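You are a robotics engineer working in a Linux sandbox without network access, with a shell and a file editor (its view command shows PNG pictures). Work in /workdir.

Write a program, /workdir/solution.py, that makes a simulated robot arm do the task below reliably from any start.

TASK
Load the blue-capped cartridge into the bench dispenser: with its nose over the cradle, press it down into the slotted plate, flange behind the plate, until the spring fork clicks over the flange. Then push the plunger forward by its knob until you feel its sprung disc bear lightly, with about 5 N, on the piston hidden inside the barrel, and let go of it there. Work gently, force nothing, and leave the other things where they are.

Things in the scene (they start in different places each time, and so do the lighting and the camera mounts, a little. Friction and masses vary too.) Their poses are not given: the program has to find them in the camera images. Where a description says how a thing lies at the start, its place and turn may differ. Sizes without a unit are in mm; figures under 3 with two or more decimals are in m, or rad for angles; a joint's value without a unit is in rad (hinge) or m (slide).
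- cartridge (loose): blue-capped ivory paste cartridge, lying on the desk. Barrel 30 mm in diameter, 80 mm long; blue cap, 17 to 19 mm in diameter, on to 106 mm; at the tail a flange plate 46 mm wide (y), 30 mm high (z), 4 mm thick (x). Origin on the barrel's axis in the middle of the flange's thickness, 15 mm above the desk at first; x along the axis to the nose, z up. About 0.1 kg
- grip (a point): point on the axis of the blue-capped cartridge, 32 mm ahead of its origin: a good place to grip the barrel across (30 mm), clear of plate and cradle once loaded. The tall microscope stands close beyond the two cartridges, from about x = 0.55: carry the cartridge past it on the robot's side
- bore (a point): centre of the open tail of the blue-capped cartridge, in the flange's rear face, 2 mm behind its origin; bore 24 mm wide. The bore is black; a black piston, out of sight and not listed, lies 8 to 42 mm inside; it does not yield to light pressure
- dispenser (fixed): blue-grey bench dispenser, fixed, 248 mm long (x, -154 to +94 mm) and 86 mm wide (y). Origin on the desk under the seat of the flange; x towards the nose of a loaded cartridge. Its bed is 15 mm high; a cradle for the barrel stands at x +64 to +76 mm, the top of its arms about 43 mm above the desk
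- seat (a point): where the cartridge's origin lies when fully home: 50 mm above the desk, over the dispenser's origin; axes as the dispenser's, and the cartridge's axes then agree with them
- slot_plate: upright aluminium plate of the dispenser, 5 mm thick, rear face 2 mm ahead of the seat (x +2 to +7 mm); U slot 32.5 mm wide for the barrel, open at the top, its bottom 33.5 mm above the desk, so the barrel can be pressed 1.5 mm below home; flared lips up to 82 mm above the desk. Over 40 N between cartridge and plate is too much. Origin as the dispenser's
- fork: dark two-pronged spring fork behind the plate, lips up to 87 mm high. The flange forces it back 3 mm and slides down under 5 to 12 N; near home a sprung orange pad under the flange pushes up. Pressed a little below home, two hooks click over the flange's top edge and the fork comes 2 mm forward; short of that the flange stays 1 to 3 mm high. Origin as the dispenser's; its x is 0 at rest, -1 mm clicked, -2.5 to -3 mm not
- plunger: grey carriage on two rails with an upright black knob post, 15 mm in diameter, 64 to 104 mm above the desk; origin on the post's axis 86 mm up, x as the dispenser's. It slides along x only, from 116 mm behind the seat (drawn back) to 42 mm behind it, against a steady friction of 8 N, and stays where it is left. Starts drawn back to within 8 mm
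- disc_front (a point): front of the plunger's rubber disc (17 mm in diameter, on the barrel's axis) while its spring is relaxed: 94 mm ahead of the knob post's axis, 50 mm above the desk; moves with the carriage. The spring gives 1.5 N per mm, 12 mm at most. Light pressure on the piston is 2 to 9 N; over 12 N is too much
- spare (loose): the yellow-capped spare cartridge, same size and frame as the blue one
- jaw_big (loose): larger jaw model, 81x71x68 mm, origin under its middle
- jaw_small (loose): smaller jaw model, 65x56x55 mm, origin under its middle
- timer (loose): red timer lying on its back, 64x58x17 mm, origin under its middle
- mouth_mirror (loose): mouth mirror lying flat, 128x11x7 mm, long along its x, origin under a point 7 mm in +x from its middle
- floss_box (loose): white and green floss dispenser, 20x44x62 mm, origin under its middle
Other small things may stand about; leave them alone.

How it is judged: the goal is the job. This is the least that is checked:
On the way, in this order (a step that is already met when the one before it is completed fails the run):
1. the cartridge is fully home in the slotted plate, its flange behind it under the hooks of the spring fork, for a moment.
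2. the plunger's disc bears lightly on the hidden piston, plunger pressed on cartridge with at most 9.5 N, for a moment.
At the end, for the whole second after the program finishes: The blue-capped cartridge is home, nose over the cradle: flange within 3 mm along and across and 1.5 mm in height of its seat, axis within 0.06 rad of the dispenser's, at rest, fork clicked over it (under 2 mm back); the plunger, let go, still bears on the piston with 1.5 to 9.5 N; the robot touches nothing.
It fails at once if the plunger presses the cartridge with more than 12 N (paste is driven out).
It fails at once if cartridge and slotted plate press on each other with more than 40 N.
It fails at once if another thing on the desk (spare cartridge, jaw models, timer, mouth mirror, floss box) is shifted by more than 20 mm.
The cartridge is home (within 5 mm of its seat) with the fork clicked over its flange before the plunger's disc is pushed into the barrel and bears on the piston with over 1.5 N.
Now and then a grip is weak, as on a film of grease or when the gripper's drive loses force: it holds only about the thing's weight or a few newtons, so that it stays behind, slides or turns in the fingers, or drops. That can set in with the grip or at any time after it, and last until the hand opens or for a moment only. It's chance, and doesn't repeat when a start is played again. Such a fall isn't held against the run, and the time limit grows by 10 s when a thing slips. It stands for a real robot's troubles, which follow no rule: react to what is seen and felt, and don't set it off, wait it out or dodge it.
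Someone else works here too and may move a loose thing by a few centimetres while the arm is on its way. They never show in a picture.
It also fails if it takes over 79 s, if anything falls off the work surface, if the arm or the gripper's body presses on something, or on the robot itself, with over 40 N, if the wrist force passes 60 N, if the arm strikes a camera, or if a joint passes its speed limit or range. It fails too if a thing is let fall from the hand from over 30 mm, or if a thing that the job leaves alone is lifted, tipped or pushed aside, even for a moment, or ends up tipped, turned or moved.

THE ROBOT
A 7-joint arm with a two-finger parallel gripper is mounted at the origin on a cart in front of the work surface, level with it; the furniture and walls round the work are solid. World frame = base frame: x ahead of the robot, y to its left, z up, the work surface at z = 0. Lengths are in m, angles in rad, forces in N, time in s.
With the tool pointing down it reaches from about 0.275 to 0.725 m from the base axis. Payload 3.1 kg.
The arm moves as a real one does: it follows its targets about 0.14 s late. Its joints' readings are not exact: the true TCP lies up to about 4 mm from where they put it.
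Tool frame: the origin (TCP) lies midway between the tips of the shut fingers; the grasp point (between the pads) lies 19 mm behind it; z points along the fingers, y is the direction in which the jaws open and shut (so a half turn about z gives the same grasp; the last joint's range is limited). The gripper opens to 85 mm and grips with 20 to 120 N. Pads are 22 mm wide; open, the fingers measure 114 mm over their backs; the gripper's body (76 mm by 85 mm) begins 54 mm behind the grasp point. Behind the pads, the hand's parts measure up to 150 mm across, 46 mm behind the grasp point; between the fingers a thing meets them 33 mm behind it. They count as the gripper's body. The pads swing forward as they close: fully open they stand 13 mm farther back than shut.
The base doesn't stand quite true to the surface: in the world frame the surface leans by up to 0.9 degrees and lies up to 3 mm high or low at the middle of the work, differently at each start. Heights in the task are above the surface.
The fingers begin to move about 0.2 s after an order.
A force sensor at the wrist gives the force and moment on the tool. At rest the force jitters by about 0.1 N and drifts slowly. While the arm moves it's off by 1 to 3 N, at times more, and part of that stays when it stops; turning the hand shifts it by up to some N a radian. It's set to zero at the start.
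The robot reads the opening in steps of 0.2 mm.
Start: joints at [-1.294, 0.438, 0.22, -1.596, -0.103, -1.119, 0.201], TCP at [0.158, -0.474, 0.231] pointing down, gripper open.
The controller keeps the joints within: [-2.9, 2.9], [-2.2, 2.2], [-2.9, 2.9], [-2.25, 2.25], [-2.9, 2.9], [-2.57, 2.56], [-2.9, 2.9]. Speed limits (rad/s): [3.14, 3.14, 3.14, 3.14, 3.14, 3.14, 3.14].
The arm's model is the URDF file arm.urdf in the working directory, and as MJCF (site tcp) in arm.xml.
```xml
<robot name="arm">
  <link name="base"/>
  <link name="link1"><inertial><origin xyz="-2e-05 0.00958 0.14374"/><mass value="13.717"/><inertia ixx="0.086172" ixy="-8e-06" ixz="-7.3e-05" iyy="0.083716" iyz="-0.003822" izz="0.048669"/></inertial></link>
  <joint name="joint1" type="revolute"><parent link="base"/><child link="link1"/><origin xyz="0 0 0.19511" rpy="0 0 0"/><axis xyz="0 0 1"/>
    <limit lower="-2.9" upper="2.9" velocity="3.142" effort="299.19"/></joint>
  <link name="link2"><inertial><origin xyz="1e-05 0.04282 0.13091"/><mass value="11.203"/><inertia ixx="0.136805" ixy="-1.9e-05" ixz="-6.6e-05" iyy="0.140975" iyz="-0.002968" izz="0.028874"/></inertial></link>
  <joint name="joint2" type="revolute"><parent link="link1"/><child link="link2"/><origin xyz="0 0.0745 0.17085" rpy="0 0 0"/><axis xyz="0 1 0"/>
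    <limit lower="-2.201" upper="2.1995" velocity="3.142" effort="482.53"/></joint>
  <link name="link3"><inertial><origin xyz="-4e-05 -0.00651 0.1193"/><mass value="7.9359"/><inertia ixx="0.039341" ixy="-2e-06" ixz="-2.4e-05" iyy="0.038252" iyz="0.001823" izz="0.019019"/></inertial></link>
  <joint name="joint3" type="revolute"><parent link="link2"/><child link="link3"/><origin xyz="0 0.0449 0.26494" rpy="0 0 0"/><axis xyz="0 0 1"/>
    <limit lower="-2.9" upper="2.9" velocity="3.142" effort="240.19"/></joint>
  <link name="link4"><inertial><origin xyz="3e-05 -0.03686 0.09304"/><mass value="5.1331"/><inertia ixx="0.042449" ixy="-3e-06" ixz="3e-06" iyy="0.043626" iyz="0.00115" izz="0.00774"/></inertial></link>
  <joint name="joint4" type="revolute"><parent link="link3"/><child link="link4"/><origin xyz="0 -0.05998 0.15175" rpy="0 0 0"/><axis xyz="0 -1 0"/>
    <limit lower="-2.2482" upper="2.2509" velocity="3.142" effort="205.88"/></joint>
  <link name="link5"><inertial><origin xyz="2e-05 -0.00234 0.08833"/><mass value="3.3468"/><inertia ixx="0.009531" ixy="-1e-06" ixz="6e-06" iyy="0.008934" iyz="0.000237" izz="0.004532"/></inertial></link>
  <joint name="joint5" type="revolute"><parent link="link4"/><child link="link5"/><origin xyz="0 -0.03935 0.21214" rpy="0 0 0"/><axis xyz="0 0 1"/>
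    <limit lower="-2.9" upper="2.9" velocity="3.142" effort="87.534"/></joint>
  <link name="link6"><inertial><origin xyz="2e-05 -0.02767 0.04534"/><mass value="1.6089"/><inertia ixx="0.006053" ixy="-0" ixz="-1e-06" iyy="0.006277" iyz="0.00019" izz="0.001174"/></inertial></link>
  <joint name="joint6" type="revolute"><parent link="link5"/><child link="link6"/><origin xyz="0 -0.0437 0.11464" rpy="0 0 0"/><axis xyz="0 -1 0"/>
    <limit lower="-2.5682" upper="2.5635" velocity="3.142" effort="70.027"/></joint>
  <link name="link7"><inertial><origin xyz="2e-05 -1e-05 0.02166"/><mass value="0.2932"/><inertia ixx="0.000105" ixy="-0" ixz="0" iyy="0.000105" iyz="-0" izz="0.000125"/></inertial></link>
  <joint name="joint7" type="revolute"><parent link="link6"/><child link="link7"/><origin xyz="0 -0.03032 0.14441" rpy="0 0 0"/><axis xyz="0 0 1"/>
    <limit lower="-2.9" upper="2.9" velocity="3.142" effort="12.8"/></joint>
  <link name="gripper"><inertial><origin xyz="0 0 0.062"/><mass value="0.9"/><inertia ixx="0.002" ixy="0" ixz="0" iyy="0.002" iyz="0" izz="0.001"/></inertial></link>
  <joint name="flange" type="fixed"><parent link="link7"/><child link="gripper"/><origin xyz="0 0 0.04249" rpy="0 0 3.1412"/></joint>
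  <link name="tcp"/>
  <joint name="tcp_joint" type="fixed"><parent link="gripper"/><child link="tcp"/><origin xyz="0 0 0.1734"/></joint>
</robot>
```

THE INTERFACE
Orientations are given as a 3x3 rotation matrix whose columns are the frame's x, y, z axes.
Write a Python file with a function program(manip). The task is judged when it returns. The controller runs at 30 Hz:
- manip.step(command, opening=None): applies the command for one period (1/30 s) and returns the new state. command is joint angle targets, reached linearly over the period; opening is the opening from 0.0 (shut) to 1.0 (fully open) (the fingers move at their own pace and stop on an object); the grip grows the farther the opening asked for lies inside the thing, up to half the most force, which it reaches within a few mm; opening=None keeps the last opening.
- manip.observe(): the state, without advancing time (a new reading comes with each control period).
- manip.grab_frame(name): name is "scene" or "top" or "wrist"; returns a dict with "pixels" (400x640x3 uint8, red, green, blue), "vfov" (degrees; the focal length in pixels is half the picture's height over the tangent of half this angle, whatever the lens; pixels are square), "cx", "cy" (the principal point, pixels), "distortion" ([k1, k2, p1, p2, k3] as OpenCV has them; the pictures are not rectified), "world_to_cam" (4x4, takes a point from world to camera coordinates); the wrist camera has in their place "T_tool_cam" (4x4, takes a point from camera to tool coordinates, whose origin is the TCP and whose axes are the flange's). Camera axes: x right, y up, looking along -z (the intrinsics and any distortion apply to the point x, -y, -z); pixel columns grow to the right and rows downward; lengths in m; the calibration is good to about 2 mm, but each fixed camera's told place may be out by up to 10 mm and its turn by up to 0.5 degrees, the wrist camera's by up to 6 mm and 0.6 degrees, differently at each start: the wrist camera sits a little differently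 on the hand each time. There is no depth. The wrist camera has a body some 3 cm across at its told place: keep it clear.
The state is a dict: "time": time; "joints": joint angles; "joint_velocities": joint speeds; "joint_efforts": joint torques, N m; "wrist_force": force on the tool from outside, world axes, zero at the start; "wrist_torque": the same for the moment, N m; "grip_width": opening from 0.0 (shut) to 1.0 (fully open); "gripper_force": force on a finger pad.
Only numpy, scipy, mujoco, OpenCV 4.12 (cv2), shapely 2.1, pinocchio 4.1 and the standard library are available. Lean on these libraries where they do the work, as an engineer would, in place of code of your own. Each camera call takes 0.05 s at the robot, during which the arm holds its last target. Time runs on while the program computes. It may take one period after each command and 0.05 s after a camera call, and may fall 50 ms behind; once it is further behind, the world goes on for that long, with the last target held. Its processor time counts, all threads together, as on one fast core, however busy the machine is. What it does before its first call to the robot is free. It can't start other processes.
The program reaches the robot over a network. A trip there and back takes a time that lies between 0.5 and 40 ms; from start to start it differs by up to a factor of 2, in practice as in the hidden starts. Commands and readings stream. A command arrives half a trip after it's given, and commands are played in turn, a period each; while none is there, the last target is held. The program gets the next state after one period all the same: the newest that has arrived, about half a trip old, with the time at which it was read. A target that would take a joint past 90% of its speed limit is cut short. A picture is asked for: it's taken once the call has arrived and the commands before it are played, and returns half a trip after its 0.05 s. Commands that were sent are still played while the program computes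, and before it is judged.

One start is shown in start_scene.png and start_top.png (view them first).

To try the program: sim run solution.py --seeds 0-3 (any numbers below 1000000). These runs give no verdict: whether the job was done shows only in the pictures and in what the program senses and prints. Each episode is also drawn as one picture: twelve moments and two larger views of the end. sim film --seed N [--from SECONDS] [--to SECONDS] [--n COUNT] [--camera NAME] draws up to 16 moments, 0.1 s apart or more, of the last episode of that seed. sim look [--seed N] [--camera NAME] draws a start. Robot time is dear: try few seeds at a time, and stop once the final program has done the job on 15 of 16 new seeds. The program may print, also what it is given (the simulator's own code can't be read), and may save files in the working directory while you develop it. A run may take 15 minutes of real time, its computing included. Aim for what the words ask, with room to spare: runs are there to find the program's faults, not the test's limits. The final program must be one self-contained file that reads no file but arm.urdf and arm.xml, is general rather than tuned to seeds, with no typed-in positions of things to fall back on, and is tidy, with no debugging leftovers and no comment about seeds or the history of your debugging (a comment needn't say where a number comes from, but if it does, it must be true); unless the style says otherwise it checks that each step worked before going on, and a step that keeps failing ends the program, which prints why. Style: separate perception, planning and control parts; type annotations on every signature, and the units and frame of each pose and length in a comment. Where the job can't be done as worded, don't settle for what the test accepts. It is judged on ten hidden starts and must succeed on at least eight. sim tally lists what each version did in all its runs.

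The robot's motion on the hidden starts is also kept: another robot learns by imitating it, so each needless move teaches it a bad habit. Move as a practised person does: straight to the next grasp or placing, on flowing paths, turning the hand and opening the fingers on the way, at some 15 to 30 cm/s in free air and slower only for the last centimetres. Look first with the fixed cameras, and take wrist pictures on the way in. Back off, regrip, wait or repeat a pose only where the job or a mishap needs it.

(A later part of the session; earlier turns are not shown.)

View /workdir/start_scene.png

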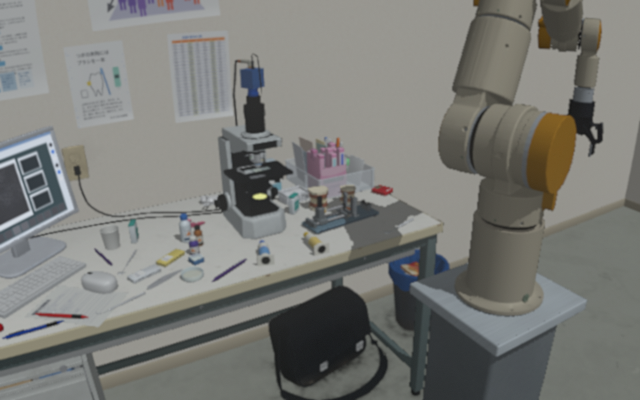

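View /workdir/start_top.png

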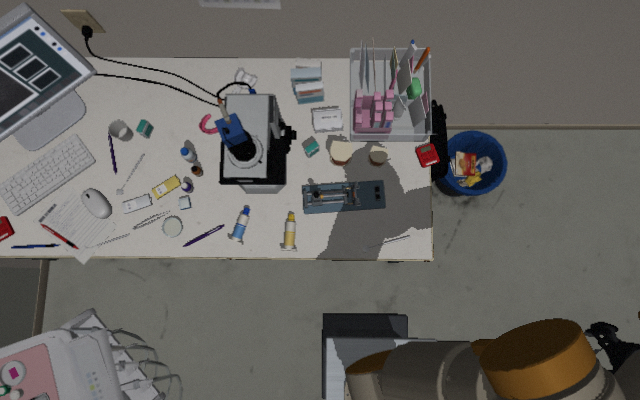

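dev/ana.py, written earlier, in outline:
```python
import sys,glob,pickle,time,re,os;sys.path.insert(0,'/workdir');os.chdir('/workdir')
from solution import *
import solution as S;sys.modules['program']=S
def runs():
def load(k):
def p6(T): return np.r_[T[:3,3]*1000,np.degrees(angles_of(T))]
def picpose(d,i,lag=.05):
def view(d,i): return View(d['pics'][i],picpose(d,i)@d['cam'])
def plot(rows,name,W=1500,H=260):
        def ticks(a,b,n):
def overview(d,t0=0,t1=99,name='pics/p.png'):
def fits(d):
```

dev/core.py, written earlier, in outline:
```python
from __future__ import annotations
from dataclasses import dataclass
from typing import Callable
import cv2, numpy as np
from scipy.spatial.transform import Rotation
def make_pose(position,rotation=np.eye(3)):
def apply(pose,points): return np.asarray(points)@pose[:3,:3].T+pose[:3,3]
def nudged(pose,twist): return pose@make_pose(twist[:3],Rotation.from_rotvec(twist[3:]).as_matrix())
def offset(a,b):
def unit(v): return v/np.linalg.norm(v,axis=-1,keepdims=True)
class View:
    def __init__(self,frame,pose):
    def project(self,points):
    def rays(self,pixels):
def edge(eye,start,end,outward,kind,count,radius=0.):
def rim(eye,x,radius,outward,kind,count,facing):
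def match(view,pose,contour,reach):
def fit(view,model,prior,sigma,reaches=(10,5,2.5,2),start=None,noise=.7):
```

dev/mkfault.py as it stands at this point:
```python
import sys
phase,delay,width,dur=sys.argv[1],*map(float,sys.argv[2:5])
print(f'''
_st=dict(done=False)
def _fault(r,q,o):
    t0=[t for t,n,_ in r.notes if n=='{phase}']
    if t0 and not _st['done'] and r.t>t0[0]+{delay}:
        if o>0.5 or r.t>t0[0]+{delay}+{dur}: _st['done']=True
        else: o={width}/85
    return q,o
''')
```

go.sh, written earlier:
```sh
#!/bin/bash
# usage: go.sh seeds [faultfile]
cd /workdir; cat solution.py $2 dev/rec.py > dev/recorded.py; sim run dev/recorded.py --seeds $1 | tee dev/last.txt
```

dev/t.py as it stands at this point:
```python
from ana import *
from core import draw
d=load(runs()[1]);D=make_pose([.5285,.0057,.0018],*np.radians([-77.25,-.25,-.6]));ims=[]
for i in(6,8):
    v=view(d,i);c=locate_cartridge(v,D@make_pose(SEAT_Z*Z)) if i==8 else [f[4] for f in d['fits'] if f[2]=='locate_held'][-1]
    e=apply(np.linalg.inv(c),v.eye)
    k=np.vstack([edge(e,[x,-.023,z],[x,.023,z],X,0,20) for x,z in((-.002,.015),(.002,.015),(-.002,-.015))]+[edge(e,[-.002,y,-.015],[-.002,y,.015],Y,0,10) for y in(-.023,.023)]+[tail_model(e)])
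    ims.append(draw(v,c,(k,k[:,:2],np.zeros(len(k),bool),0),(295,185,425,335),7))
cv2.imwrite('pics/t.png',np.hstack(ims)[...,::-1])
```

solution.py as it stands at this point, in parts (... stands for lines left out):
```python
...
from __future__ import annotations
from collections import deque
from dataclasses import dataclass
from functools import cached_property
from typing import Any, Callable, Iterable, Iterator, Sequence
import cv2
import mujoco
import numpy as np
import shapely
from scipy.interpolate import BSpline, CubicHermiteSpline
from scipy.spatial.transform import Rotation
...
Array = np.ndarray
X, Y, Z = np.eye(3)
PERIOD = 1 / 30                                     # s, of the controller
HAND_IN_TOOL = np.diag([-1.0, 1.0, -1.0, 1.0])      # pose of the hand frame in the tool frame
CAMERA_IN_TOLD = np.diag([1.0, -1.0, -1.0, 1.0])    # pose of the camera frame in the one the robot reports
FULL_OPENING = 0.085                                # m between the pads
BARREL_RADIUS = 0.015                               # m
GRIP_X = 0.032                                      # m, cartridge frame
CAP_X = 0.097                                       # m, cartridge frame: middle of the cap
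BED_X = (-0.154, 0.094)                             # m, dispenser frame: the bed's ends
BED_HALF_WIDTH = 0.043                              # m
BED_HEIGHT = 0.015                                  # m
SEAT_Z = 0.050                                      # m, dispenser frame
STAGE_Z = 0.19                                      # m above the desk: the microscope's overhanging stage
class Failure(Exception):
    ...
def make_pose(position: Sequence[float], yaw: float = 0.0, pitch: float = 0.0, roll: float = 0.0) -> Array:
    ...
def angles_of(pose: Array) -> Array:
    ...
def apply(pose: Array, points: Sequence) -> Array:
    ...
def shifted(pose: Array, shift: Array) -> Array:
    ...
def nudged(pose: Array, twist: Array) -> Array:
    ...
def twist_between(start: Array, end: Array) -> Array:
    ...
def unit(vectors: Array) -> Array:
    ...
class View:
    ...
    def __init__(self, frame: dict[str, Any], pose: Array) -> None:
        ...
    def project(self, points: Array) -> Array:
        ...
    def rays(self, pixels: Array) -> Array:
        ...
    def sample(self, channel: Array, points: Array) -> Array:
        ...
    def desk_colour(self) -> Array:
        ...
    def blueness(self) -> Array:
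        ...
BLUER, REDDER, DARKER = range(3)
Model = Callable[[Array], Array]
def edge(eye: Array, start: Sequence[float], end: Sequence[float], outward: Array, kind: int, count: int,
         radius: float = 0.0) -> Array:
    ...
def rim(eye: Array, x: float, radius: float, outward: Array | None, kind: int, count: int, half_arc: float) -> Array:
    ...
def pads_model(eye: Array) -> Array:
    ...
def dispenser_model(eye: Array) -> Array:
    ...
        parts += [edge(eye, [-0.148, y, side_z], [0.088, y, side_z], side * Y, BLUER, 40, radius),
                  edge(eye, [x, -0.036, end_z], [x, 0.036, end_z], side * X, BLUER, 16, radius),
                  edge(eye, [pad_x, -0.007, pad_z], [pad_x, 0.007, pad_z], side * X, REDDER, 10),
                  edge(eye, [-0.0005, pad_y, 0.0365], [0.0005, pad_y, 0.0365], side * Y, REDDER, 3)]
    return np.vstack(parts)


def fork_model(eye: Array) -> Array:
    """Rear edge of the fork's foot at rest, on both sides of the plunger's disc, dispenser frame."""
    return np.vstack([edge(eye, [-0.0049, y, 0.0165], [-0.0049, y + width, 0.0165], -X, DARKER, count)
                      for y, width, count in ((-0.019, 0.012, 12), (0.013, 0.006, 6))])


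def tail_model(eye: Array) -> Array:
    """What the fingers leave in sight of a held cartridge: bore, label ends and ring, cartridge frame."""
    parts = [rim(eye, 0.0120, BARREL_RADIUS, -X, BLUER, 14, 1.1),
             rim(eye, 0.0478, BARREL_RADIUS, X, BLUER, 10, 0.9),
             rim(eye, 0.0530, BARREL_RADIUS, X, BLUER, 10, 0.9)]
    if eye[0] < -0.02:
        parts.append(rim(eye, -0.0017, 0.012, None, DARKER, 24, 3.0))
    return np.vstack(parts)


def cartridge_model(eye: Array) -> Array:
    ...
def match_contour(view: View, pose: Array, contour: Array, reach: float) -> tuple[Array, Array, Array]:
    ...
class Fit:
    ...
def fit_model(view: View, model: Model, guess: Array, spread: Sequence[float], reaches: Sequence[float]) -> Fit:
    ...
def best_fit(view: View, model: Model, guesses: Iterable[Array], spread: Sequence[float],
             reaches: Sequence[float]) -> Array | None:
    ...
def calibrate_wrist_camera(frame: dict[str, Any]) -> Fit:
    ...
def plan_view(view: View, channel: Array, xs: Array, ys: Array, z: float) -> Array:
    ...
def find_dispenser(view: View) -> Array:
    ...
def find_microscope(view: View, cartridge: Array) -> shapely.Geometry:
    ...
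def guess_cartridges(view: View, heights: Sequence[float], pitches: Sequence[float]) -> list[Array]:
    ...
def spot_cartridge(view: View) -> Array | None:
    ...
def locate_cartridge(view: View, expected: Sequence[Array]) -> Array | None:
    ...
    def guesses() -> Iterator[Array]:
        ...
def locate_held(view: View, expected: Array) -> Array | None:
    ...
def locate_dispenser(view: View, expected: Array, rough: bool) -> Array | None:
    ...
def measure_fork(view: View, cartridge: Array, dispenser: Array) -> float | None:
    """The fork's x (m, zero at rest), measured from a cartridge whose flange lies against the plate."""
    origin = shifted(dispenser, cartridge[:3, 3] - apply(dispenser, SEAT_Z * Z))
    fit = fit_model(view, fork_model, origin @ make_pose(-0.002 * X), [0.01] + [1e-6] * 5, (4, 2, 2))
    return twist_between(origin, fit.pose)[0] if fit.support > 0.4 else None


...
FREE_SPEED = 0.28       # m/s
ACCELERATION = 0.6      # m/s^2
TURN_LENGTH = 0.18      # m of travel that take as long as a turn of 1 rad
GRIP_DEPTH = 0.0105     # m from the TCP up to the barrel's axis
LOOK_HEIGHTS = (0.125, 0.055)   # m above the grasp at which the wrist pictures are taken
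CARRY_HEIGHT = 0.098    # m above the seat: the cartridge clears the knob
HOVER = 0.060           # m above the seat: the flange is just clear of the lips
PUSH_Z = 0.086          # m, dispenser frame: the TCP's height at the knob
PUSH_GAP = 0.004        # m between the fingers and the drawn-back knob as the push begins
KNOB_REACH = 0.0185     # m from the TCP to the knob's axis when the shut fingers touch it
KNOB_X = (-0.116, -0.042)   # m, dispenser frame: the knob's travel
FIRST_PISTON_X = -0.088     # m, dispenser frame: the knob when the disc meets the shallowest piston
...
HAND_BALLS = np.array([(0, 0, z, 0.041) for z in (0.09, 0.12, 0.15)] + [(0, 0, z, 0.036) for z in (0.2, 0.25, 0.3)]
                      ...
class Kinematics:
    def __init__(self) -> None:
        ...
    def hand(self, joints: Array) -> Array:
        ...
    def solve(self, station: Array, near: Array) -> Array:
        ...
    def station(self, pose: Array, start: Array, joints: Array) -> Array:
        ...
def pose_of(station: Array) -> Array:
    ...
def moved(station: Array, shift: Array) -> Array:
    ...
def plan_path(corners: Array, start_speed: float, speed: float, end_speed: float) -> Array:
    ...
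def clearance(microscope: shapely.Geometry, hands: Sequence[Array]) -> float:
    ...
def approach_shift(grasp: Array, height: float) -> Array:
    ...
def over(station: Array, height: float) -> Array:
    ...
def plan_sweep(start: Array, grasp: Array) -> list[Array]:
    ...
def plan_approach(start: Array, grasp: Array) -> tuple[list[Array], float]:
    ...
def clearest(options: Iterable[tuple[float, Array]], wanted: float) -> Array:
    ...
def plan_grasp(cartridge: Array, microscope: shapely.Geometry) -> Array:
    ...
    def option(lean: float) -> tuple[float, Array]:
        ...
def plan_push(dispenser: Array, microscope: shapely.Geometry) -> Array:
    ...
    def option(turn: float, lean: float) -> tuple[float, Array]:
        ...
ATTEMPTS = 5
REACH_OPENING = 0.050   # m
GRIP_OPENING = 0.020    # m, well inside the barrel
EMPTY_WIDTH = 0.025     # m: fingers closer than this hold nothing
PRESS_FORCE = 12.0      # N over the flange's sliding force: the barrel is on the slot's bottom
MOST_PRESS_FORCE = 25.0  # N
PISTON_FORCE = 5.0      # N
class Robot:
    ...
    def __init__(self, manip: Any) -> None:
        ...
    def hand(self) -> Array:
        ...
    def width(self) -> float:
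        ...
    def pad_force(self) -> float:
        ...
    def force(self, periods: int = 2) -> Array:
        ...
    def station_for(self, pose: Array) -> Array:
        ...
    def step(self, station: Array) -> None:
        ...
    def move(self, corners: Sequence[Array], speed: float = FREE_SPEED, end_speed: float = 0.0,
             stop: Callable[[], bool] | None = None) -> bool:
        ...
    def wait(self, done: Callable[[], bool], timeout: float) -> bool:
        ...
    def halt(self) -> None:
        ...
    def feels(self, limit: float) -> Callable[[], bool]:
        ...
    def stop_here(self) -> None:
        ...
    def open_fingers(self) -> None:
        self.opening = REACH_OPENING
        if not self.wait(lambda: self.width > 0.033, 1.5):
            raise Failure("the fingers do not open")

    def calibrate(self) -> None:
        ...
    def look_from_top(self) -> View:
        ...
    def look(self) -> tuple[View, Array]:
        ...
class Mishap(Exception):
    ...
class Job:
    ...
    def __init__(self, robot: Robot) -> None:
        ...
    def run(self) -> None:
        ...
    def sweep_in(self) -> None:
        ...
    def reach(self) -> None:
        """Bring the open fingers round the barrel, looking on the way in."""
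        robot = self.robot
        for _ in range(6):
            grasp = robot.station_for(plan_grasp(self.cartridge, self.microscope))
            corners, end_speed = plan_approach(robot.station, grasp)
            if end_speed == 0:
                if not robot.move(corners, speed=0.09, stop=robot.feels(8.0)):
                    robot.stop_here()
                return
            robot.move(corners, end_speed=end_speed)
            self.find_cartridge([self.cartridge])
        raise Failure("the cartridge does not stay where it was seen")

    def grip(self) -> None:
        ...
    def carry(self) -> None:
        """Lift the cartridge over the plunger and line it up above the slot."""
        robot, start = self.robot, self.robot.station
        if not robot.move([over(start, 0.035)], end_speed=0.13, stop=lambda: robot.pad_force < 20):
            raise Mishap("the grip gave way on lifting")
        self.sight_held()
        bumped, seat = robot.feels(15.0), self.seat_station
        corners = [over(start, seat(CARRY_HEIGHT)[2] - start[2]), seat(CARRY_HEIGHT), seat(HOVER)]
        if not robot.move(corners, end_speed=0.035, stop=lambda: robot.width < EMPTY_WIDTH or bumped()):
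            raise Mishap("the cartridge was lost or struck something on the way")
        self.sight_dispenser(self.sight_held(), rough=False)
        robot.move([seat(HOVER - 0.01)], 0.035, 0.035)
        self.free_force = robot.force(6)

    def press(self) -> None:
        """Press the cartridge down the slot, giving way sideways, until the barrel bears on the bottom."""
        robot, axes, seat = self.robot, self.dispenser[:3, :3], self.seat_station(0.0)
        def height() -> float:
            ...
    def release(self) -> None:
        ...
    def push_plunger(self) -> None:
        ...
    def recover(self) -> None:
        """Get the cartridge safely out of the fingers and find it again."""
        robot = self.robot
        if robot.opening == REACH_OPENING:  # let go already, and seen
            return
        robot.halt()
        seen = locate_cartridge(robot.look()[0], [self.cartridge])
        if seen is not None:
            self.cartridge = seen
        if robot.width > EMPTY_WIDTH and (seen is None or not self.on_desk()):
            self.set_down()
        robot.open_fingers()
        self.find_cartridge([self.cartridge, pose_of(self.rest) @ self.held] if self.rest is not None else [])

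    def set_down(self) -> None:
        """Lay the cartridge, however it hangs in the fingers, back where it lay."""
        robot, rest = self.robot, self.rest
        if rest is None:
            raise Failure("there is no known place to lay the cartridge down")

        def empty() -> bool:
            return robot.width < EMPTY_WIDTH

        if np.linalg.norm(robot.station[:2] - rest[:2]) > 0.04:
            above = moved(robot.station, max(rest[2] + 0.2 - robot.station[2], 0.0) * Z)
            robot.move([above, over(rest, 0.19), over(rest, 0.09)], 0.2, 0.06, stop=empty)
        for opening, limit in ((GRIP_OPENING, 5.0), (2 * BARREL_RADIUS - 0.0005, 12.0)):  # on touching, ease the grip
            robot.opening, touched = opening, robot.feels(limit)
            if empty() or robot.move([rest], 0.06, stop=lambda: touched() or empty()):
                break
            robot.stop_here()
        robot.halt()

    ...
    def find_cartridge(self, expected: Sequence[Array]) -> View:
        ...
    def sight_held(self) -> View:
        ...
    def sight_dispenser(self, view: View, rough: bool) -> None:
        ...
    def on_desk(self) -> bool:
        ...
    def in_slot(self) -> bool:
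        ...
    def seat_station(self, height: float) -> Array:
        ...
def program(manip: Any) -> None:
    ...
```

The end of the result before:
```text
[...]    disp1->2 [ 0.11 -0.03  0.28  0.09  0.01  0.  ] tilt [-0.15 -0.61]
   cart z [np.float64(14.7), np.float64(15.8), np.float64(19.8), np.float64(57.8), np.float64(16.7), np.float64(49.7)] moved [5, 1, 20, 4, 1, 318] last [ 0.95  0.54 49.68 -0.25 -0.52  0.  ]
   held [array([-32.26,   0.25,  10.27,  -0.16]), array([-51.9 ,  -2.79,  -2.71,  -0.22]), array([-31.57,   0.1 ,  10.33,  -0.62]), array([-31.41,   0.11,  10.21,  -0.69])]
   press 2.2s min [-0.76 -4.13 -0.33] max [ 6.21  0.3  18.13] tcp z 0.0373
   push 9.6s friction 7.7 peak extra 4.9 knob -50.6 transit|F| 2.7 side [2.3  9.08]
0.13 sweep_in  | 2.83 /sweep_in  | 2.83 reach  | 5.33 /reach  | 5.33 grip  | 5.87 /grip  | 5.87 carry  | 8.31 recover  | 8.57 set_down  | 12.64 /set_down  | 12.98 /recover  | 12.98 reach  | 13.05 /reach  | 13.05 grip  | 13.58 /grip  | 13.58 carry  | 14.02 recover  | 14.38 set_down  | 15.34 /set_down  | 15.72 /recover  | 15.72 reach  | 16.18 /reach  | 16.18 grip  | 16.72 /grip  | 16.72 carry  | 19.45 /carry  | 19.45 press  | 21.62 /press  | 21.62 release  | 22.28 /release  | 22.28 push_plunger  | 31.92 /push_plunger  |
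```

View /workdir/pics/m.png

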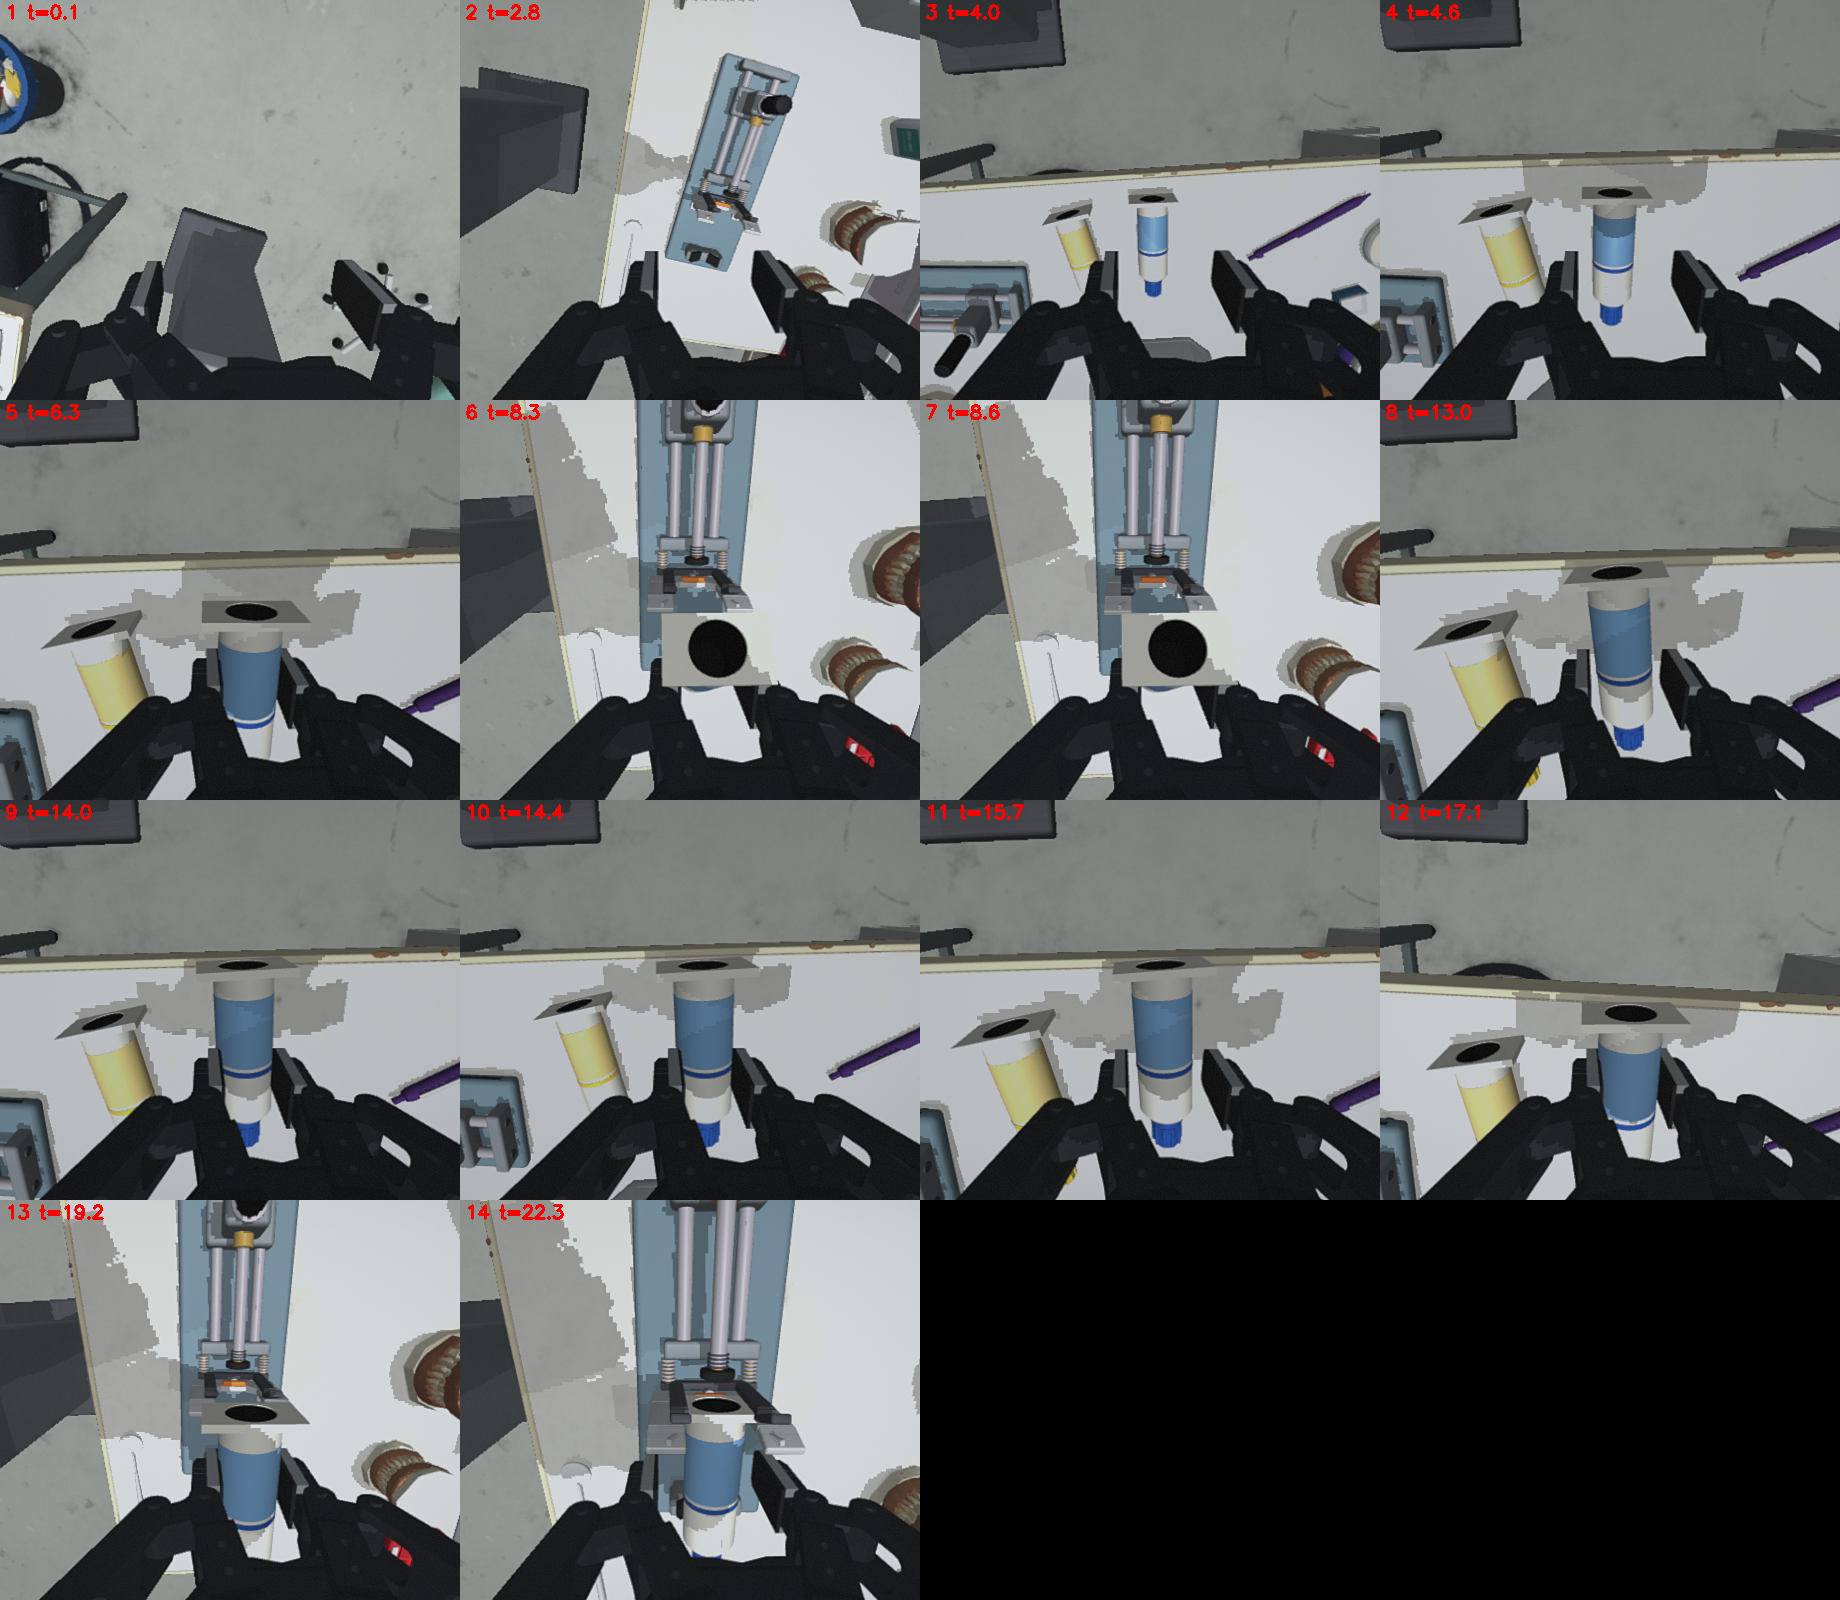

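```bash
cd /workdir; cat > dev/t.py <<'E'
from ana import *
from core import draw
ims=[]
def plate(eye): return np.vstack([edge(eye,[.002,s*.0275,.015],[.002,s*.035,.015],-X,REDDER,8) for s in(1,-1)])
def block(eye): return np.vstack([edge(eye,[-.020,a,.030],[-.020,b,.030],X,REDDER,8) for a,b in((-.019,-.009),(.014,.019))])
def tips(eye): return np.vstack([edge(eye,[-.0057,s*.0175,.087],[-.0057,s*.0215,.087],X,DARKER,8) for s in(1,-1)])
for k in '17449119 17455044 17447595 17451792 17571983 17655440'.split():
    d=load(k);D=d['D']
    for f in d['fits']:
        if f[2]=='locate_cartridge' and f[4] is not None and np.linalg.norm(twist_between(D,f[4])[:2])<.01:
            v=view(d,f[1]);c=f[4];P=shifted(D,c[:3,3]-apply(D,SEAT_Z*Z));o=[]
            for m,x0 in((fork_model,-.002),(plate,0),(block,0),(tips,-.002)):
                r=fit_model(v,m,P@make_pose(x0*X),[.01]+[1e-6]*5,(5,2,2));o+=['%s %.2f (%.1f)'%(m.__name__,twist_between(P,r.pose)[0]*1000,r.support)]
            e=apply(np.linalg.inv(P),v.eye);print(k,*o,e*1000,p6(np.linalg.inv(D)@c)[:5])
            kk=np.vstack([m(e) for m in(fork_model,plate,block,tips)]);u=v.project(c[:3,3]).astype(int)
            ims.append(draw(v,P,(kk,kk[:,:2],np.zeros(len(kk),bool),0),(u[0]-70,u[1]-60,u[0]+80,u[1]+40),4))
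ims+=[ims[0]*0]*(-len(ims)%3)
cv2.imwrite('pics/t.png',np.vstack([np.hstack(ims[i:i+3]) for i in range(0,len(ims),3)])[...,::-1])
overview(load('17655440'),7,17)
E
python3 dev/t.py
```

View /workdir/pics/t.png

View /workdir/pics/p.png

```text
17449119 fork_model -1.38 (1.0) plate 0.19 (0.6) block -0.76 (0.8) tips -0.75 (1.0) [-50.99 -20.01 188.38] [ 0.88  0.64 51.08 -0.21 -0.27]
17455044 fork_model -1.41 (1.0) plate 0.09 (0.6) block -1.02 (0.8) tips -0.58 (0.9) [-51.15 -25.17 190.22] [ 0.26  0.58 52.8  -0.07 -0.2 ]
17447595 fork_model -1.40 (1.0) plate 0.05 (0.4) block -0.79 (0.9) tips -0.74 (0.9) [-47.24 -23.86 188.93] [ 0.53  0.53 51.59 -0.2  -0.51]
17451792 fork_model -0.83 (0.8) plate 0.39 (0.6) block -0.80 (0.8) tips -1.22 (1.0) [-66.96 -22.85 177.92] [ 0.12  0.13 50.85 -0.09 -0.14]
17571983 fork_model -3.70 (0.9) plate -0.47 (0.4) block -0.71 (0.6) tips -2.42 (0.8) [-43.11 -25.92 195.23] [ 0.85  0.23 52.24 -0.36  2.7 ]
17571983 fork_model -1.71 (0.9) plate -0.18 (0.5) block -0.97 (0.9) tips -0.64 (0.5) [-45.7  -23.92 194.85] [ 1.46  0.91 49.07 -0.18 -0.32]
17655440 fork_model -1.76 (0.9) plate -0.02 (0.6) block -0.90 (0.9) tips -0.61 (1.0) [-47.34 -25.29 186.77] [ 0.95  0.54 49.68 -0.25 -0.52]
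```

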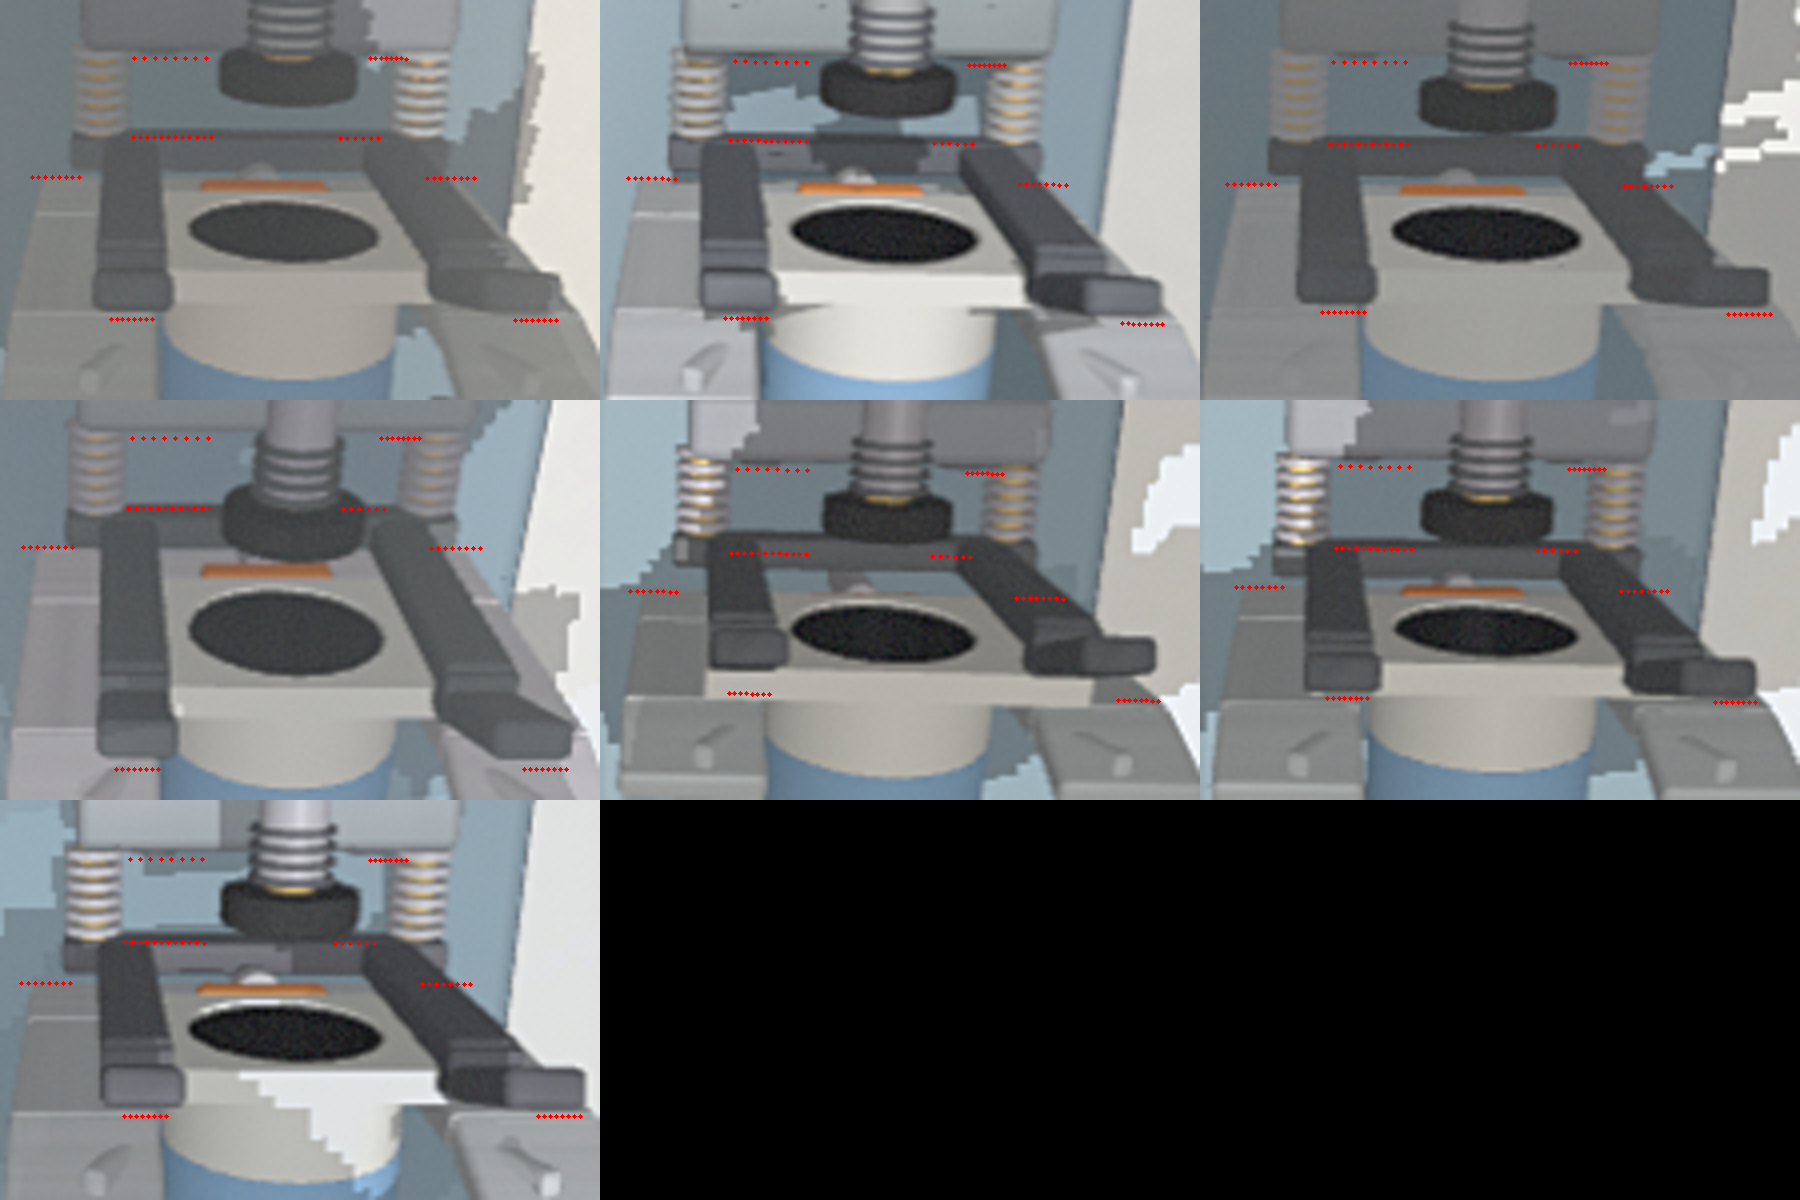

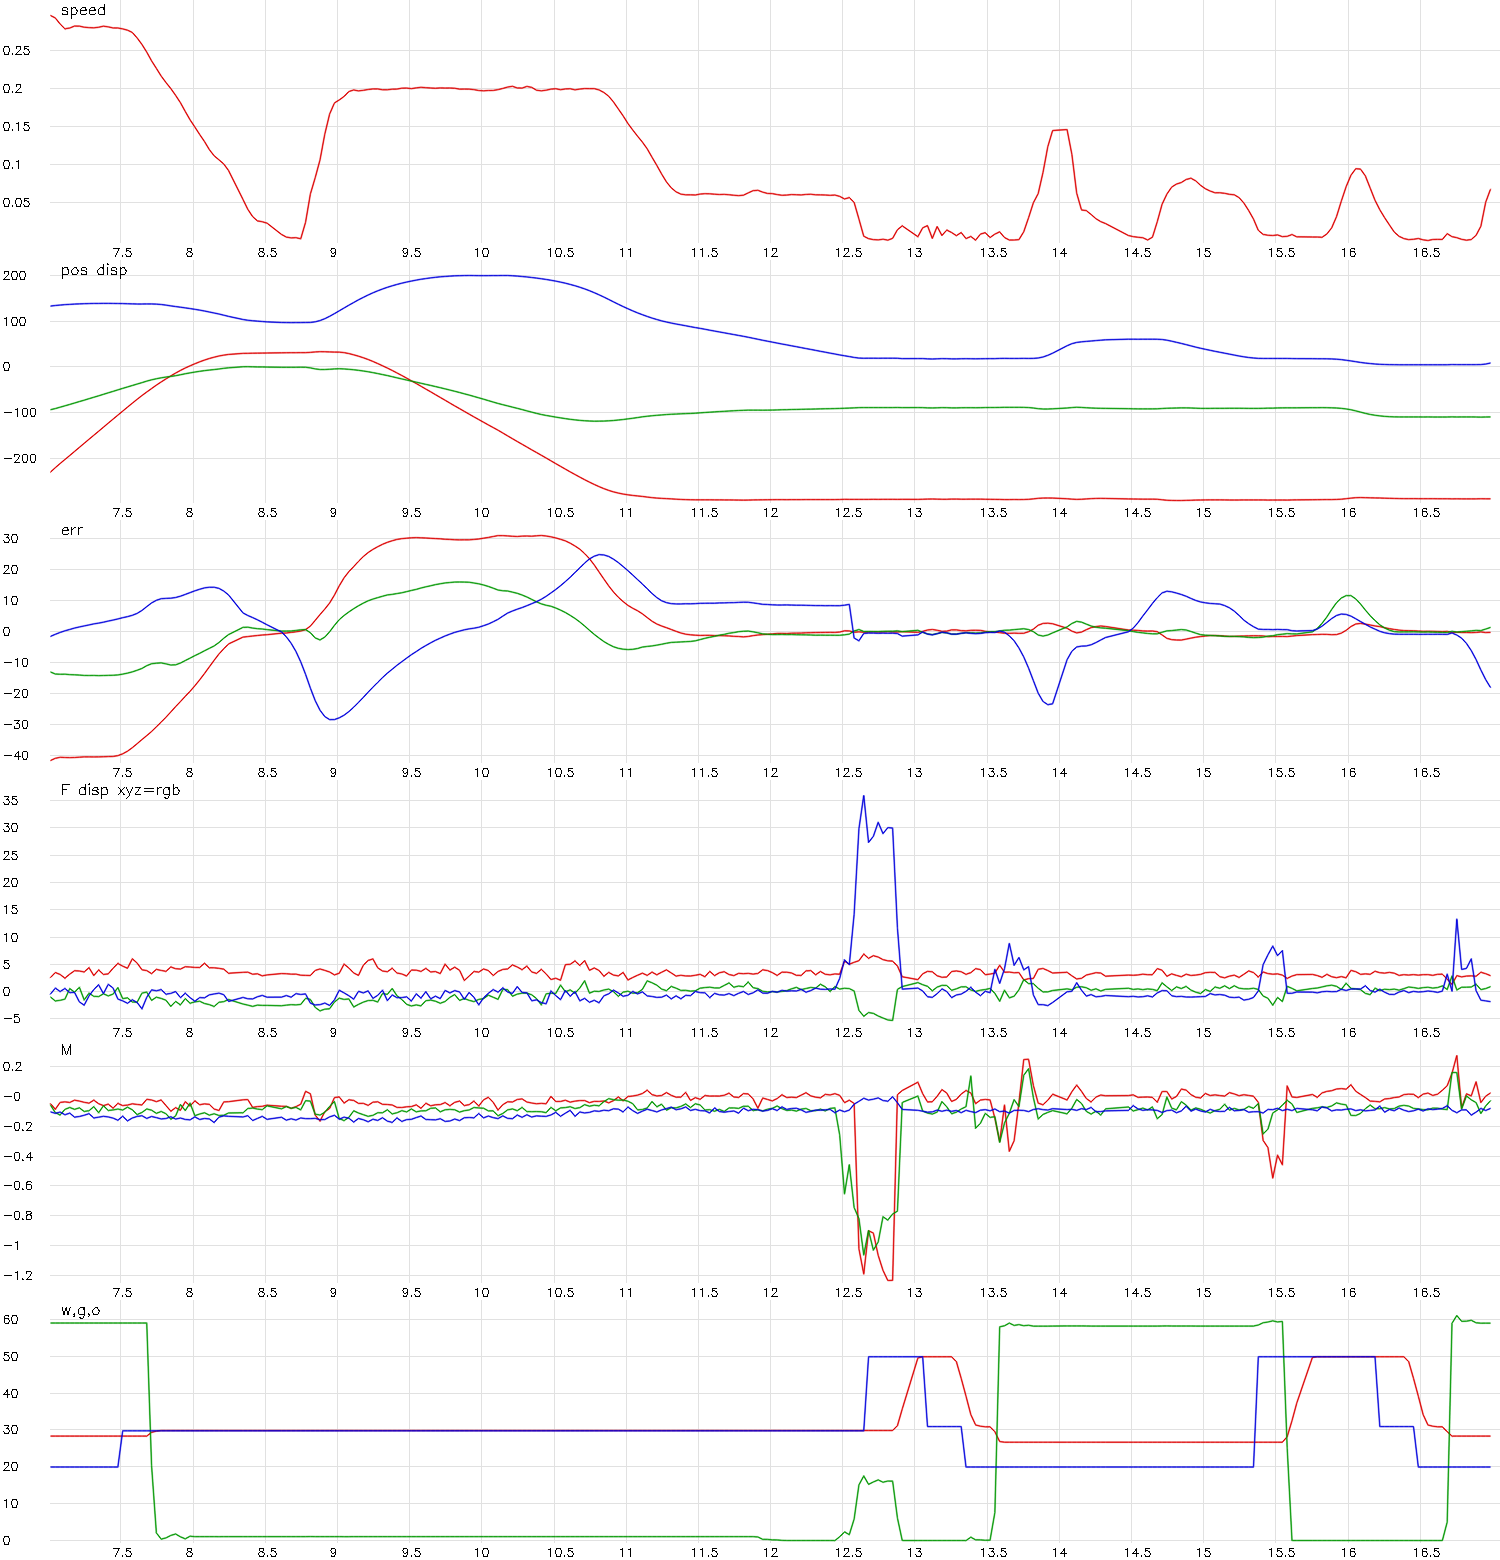

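```bash
cd /workdir; cat > dev/edit.py <<'E'
s=open('/workdir/solution.py').read()
def between(a,b,new):
    global s
    i=s.index(a);j=s.index(b,i);s=s[:i]+new+s[j:]
def rep(a,b):
    global s
    assert s.count(a)==1,(s.count(a),a)
    s=s.replace(a,b)
def save(): open('/workdir/solution.py','w').write(s)
E
cd dev; python3 - <<'E'
from edit import *
rep('''def fork_model(''','''def fork_foot_model(''')
rep('''def tail_model(''','''def fork_tips_model(eye: Array) -> Array:
    """Front edges of the fork's two lips at rest, dispenser frame."""
    return np.vstack([edge(eye, [-0.0057, side * 0.0175, 0.087], [-0.0057, side * 0.0215, 0.087], X, DARKER, 8)
                      for side in (1, -1)])


def tail_model(''')
between("    fit = fit_model(view, fork_model","\n\n# ====",'''    fits = [fit_model(view, model, origin @ make_pose(-0.002 * X), [0.01] + [1e-6] * 5, (5, 2, 2))
            for model in (fork_foot_model, fork_tips_model)]  # an error in height shifts these two opposite ways
    readings = [twist_between(origin, fit.pose)[0] for fit in fits if fit.support > 0.4]
    return float(np.mean(readings)) if readings else None
''')
rep('''        if not self.wait(lambda: self.width > 0.033, 1.5):
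            raise Failure("the fingers do not open")
''','''        if not self.wait(lambda: self.width > 0.036, 1.5):
            raise Failure("the fingers do not open")
        self.forces = deque([self.forces[-1]], self.forces.maxlen)  # what the grip bore is no baseline
''')
between("            if end_speed == 0:","        raise Failure(\"the cartridge does not stay",'''            if end_speed > 0:
                robot.move(corners, end_speed=end_speed)
            elif robot.move(corners, speed=0.09, stop=robot.feels(8.0)):
                return
            else:  # the fingers met something
                robot.stop_here()
                if np.linalg.norm(robot.station[:3] - grasp[:3]) < 0.007:
                    return
                robot.move([over(robot.station, 0.03)])
            self.find_cartridge([self.cartridge])
''')
rep('raise Failure("the cartridge does not stay where it was seen")','raise Failure("the fingers cannot get round the cartridge")')
between("        if not robot.move([over(start, 0.035)]","        self.sight_dispenser(self.sight_held()",'''        bumped, seat = robot.feels(15.0), self.seat_station

        def trouble() -> bool:
            """A weak grip is worth turning back for only while the desk is still underneath."""
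            weak = robot.pad_force < 20 and np.linalg.norm(robot.hand[:2, 3] - start[:2]) < 0.04
            return weak or robot.width < EMPTY_WIDTH or bumped()

        if not robot.move([over(start, 0.035)], end_speed=0.13, stop=lambda: robot.pad_force < 20):
            raise Mishap("the grip gave way on lifting")
        self.sight_held()
        corners = [over(start, seat(CARRY_HEIGHT)[2] - start[2]), seat(CARRY_HEIGHT), seat(HOVER)]
        if not robot.move(corners, end_speed=0.035, stop=trouble):
            raise Mishap("the grip gave way, or the cartridge struck something, on the way")
''')
rep('''        bumped, seat = robot.feels(15.0), self.seat_station

        def trouble() -> bool:
            """A weak grip is worth turning back for only while the desk is still underneath."""
            weak = robot.pad_force < 20 and np.linalg.norm(robot.hand[:2, 3] - start[:2]) < 0.04
            return weak or robot.width < EMPTY_WIDTH or bumped()

        if not robot.move([over(start, 0.035)], end_speed=0.13, stop=lambda: robot.pad_force < 20):
            raise Mishap("the grip gave way on lifting")
        self.sight_held()
''','''        if not robot.move([over(start, 0.035)], end_speed=0.13, stop=lambda: robot.pad_force < 20):
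            raise Mishap("the grip gave way on lifting")
        self.sight_held()
        bumped, seat = robot.feels(18.0), self.seat_station

        def trouble() -> bool:
            """A weak grip is worth turning back for only while the desk is still underneath."""
            weak = robot.pad_force < 20 and np.linalg.norm(robot.hand[:2, 3] - start[:2]) < 0.04
            return weak or robot.width < EMPTY_WIDTH or bumped()

''')
between("        if np.linalg.norm(robot.station[:2] - rest[:2]) > 0.04:","        robot.halt()\n\n    # ---- Looking",'''        if robot.station[2] > rest[2] + 0.08:  # it may hang nose down: set the nose down ahead, then draw back
            ahead = moved(rest, pose_of(rest)[:3, :3] @ [0.025, 0, 0.045])
            if clearance(self.microscope, [pose_of(moved(ahead, height * Z)) for height in (0.0, 0.05, 0.1)]) < 0.01:
                ahead = over(rest, 0.045)
            corners = [moved(ahead, 0.04 * Z)]
            if np.linalg.norm(robot.station[:2] - rest[:2]) > 0.06:
                corners[:0] = [moved(robot.station, (rest[2] + 0.19 - robot.station[2]) * Z), over(rest, 0.18)]
            robot.move(corners, 0.2, 0.05, stop=empty)
            stages = [(ahead, 0.05), (over(rest, 0.025), 0.04), (rest, 0.02)]  # station and speed (m/s)
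        else:
            stages = [(over(rest, min(robot.station[2] - rest[2], 0.025)), 0.04), (rest, 0.02)]
        touched, eased = robot.feels(6.0), False
        while stages and not empty():
            station, speed = stages[0]
            if robot.move([station], speed, 0.02, stop=lambda: touched() or empty()):
                del stages[0]
                continue
            robot.stop_here()
            if eased or robot.station[2] < rest[2] + 0.02:
                break
            robot.opening, eased = 2 * BARREL_RADIUS - 0.0005, True  # so that it can turn flat in the fingers
            robot.wait(lambda: not touched(), 0.6)
''')
save()
E
cd ..; for a in "7 1.1" "8 1.5" "9 1.9"; do set -- $a; python3 dev/mkfault.py carry $2 33 0.25 > dev/f.py; dev/go.sh $1 dev/f.py; python3 dev/summ.py; python3 dev/ana.py $1 5 | tail -1; echo; cp pics/m.png pics/m$1.png; done
```

```text
seed 7: ran (25.8 s, 0.09 s of it while the program computed)
  peaks (forces smoothed over 0.04 s; joint_speed as a share of its limit): {'wrist_N': 15.94, 'joint_speed': 0.37}
  printed:
    Trying again: the grip gave way, or the cartridge struck something, on the way.
    Done: the fork has clicked and the disc bears on the piston with about 4.7 N.
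    REC 17808532
seed 7 drawn, picture: /workdir/pics/film_24_7.png
1 run
seed 7 17808532 T 24.5 lean [-1] push [array([15., 30.])] fork [-1.16]
   sup p0.96 c0.77 c0.29 d0.94 d0.70 c1.00 c0.99 t0.97 c0.00 c0.94 c0.94 c1.00 c1.00 t0.97 t0.97 d0.76 c0.83 f1.00 f0.62
   disp1->2 [ 2.95  0.73 -3.8   0.32  0.01  0.01] tilt [ 0.33 -0.07]
   cart z [np.float64(12.8), np.float64(14.3), np.float64(13.2), np.float64(13.3), np.float64(12.3), np.float64(12.9), np.float64(49.8)] moved [2, 2, 161, 0, 2, 1, 213] last [ 0.61  0.26 49.83 -0.14 -0.54  0.  ]
   held [array([-32.83,   0.37,   9.97,  -0.28]), array([-32.36,   0.27,   9.91,  -0.21]), array([-32.26,   0.28,   9.74,  -0.32])]
   press 2.1s min [-1.03 -4.46  0.02] max [ 6.51  0.61 17.09] tcp z 0.039
   push 7.6s friction 8.0 peak extra 4.9 knob -71.3 transit|F| 4.1 side [1.83 3.91]
0.13 sweep_in  | 2.97 /sweep_in  | 2.97 reach  | 5.36 /reach  | 5.36 grip  | 5.89 /grip  | 5.89 carry  | 7.57 recover  | 8.49 /recover  | 8.49 reach  | 10.84 /reach  | 10.84 grip  | 11.38 /grip  | 11.38 carry  | 14.03 /carry  | 14.03 press  | 16.17 /press  | 16.17 release  | 16.88 /release  | 16.88 push_plunger  | 24.48 /push_plunger  | 
seed 8: ran (19.67 s, 0.32 s of it while the program computed)
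  peaks (forces smoothed over 0.04 s; joint_speed as a share of its limit): {'wrist_N': 31.72, 'joint_speed': 0.43}; upsets: ['cartridge was moved 16 mm at 3.3 s']
  printed:
    Trying again: the grip gave way, or the cartridge struck something, on the way.
    Trying again: the cartridge did not enter the slot.
    Stopped: the cartridge is not in sight
    REC 17880272
seed 8 drawn, picture: /workdir/pics/film_25_8.png
1 run
seed 8 17880272 T 18.2 lean [-16] push [] fork []
   sup p1.00 c0.79 d0.90 d0.84 c0.98 c0.96 t0.98 c0.00 c0.58 c0.58 c0.50 c0.51 c0.97 c1.00 c0.98 t0.97 t0.97 d0.78 c0.13 c0.06 c0.00 c0.22 c0.00 c0.35 c0.28
   disp1->2 [ 4.59 -2.69  0.65 -0.97 -0.    0.  ] tilt [-0.36  0.12]
   cart z [np.float64(13.9), np.float64(16.5), np.float64(69.7), np.float64(69.9), np.float64(68.4)] moved [24, 3, 200, 0, 0] last [-62.49   5.16  68.36  -5.33 -15.49  -0.54]
   held [array([-40.32,   0.05,  21.81,  20.76]), array([-31.28,   0.22,   9.91,  -0.05]), array([-31.28,   0.24,   9.91,  -0.05])]
0.13 sweep_in  | 2.75 /sweep_in  | 2.75 reach  | 5.17 /reach  | 5.17 grip  | 5.70 /grip  | 5.70 carry  | 7.78 recover  | 8.69 /recover  | 8.69 reach  | 10.33 /reach  | 10.33 grip  | 10.87 /grip  | 10.87 carry  | 12.55 /carry  | 12.55 press  | 13.98 recover  | 14.06 set_down  | 14.82 /set_down  | 
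seed 9: ran (5.54 s, 0.16 s of it while the program computed)
  peaks (forces smoothed over 0.04 s; joint_speed as a share of its limit): {'wrist_N': 2.5, 'joint_speed': 0.36}; upsets: ['cartridge was moved 22 mm at 3.5 s']
  printed:
    Stopped: the path runs into a joint's limit
    REC 17918279
seed 9 drawn, picture: /workdir/pics/film_26_9.png
1 run
seed 9 17918279 T 4.2 lean [0] push [] fork []
   sup p0.98 c0.77 d0.96 d0.83 c0.21
   held []
   3.99 pic3 cartridge_model sup 0.21 15ms [495.85 163.78  80.06  28.18  25.93   1.38] inhand 

Traceback (most recent call last):
  File "/workdir/dev/ana.py", line 47, in <module>
    k=sys.argv[1];d=load(runs().get(int(k),k));fits(d);overview(d,*map(float,sys.argv[2:4]));montage(d)
                                                       ~~~~~~~~^^^^^^^^^^^^^^^^^^^^^^^^^^^^^
  File "/workdir/dev/ana.py", line 36, in overview
    plot([('speed',t,np.linalg.norm(np.gradient(A,t,axis=0),axis=1)),('pos disp',t,(A-d['D'][:3,3])@R*1000),('err',t,(A-C)@R*1000),('F disp xyz=rgb',t,d['F'][m]@R),('M',t,d['M'][m]@R),('w,g,o',t,np.c_[d['w'],d['g'],d['o']][m])],name)
                                    ~~~~~~~~~~~^^^^^^^^^^^^
IndexError: index 0 is out of bounds for axis 0 with size 0
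```

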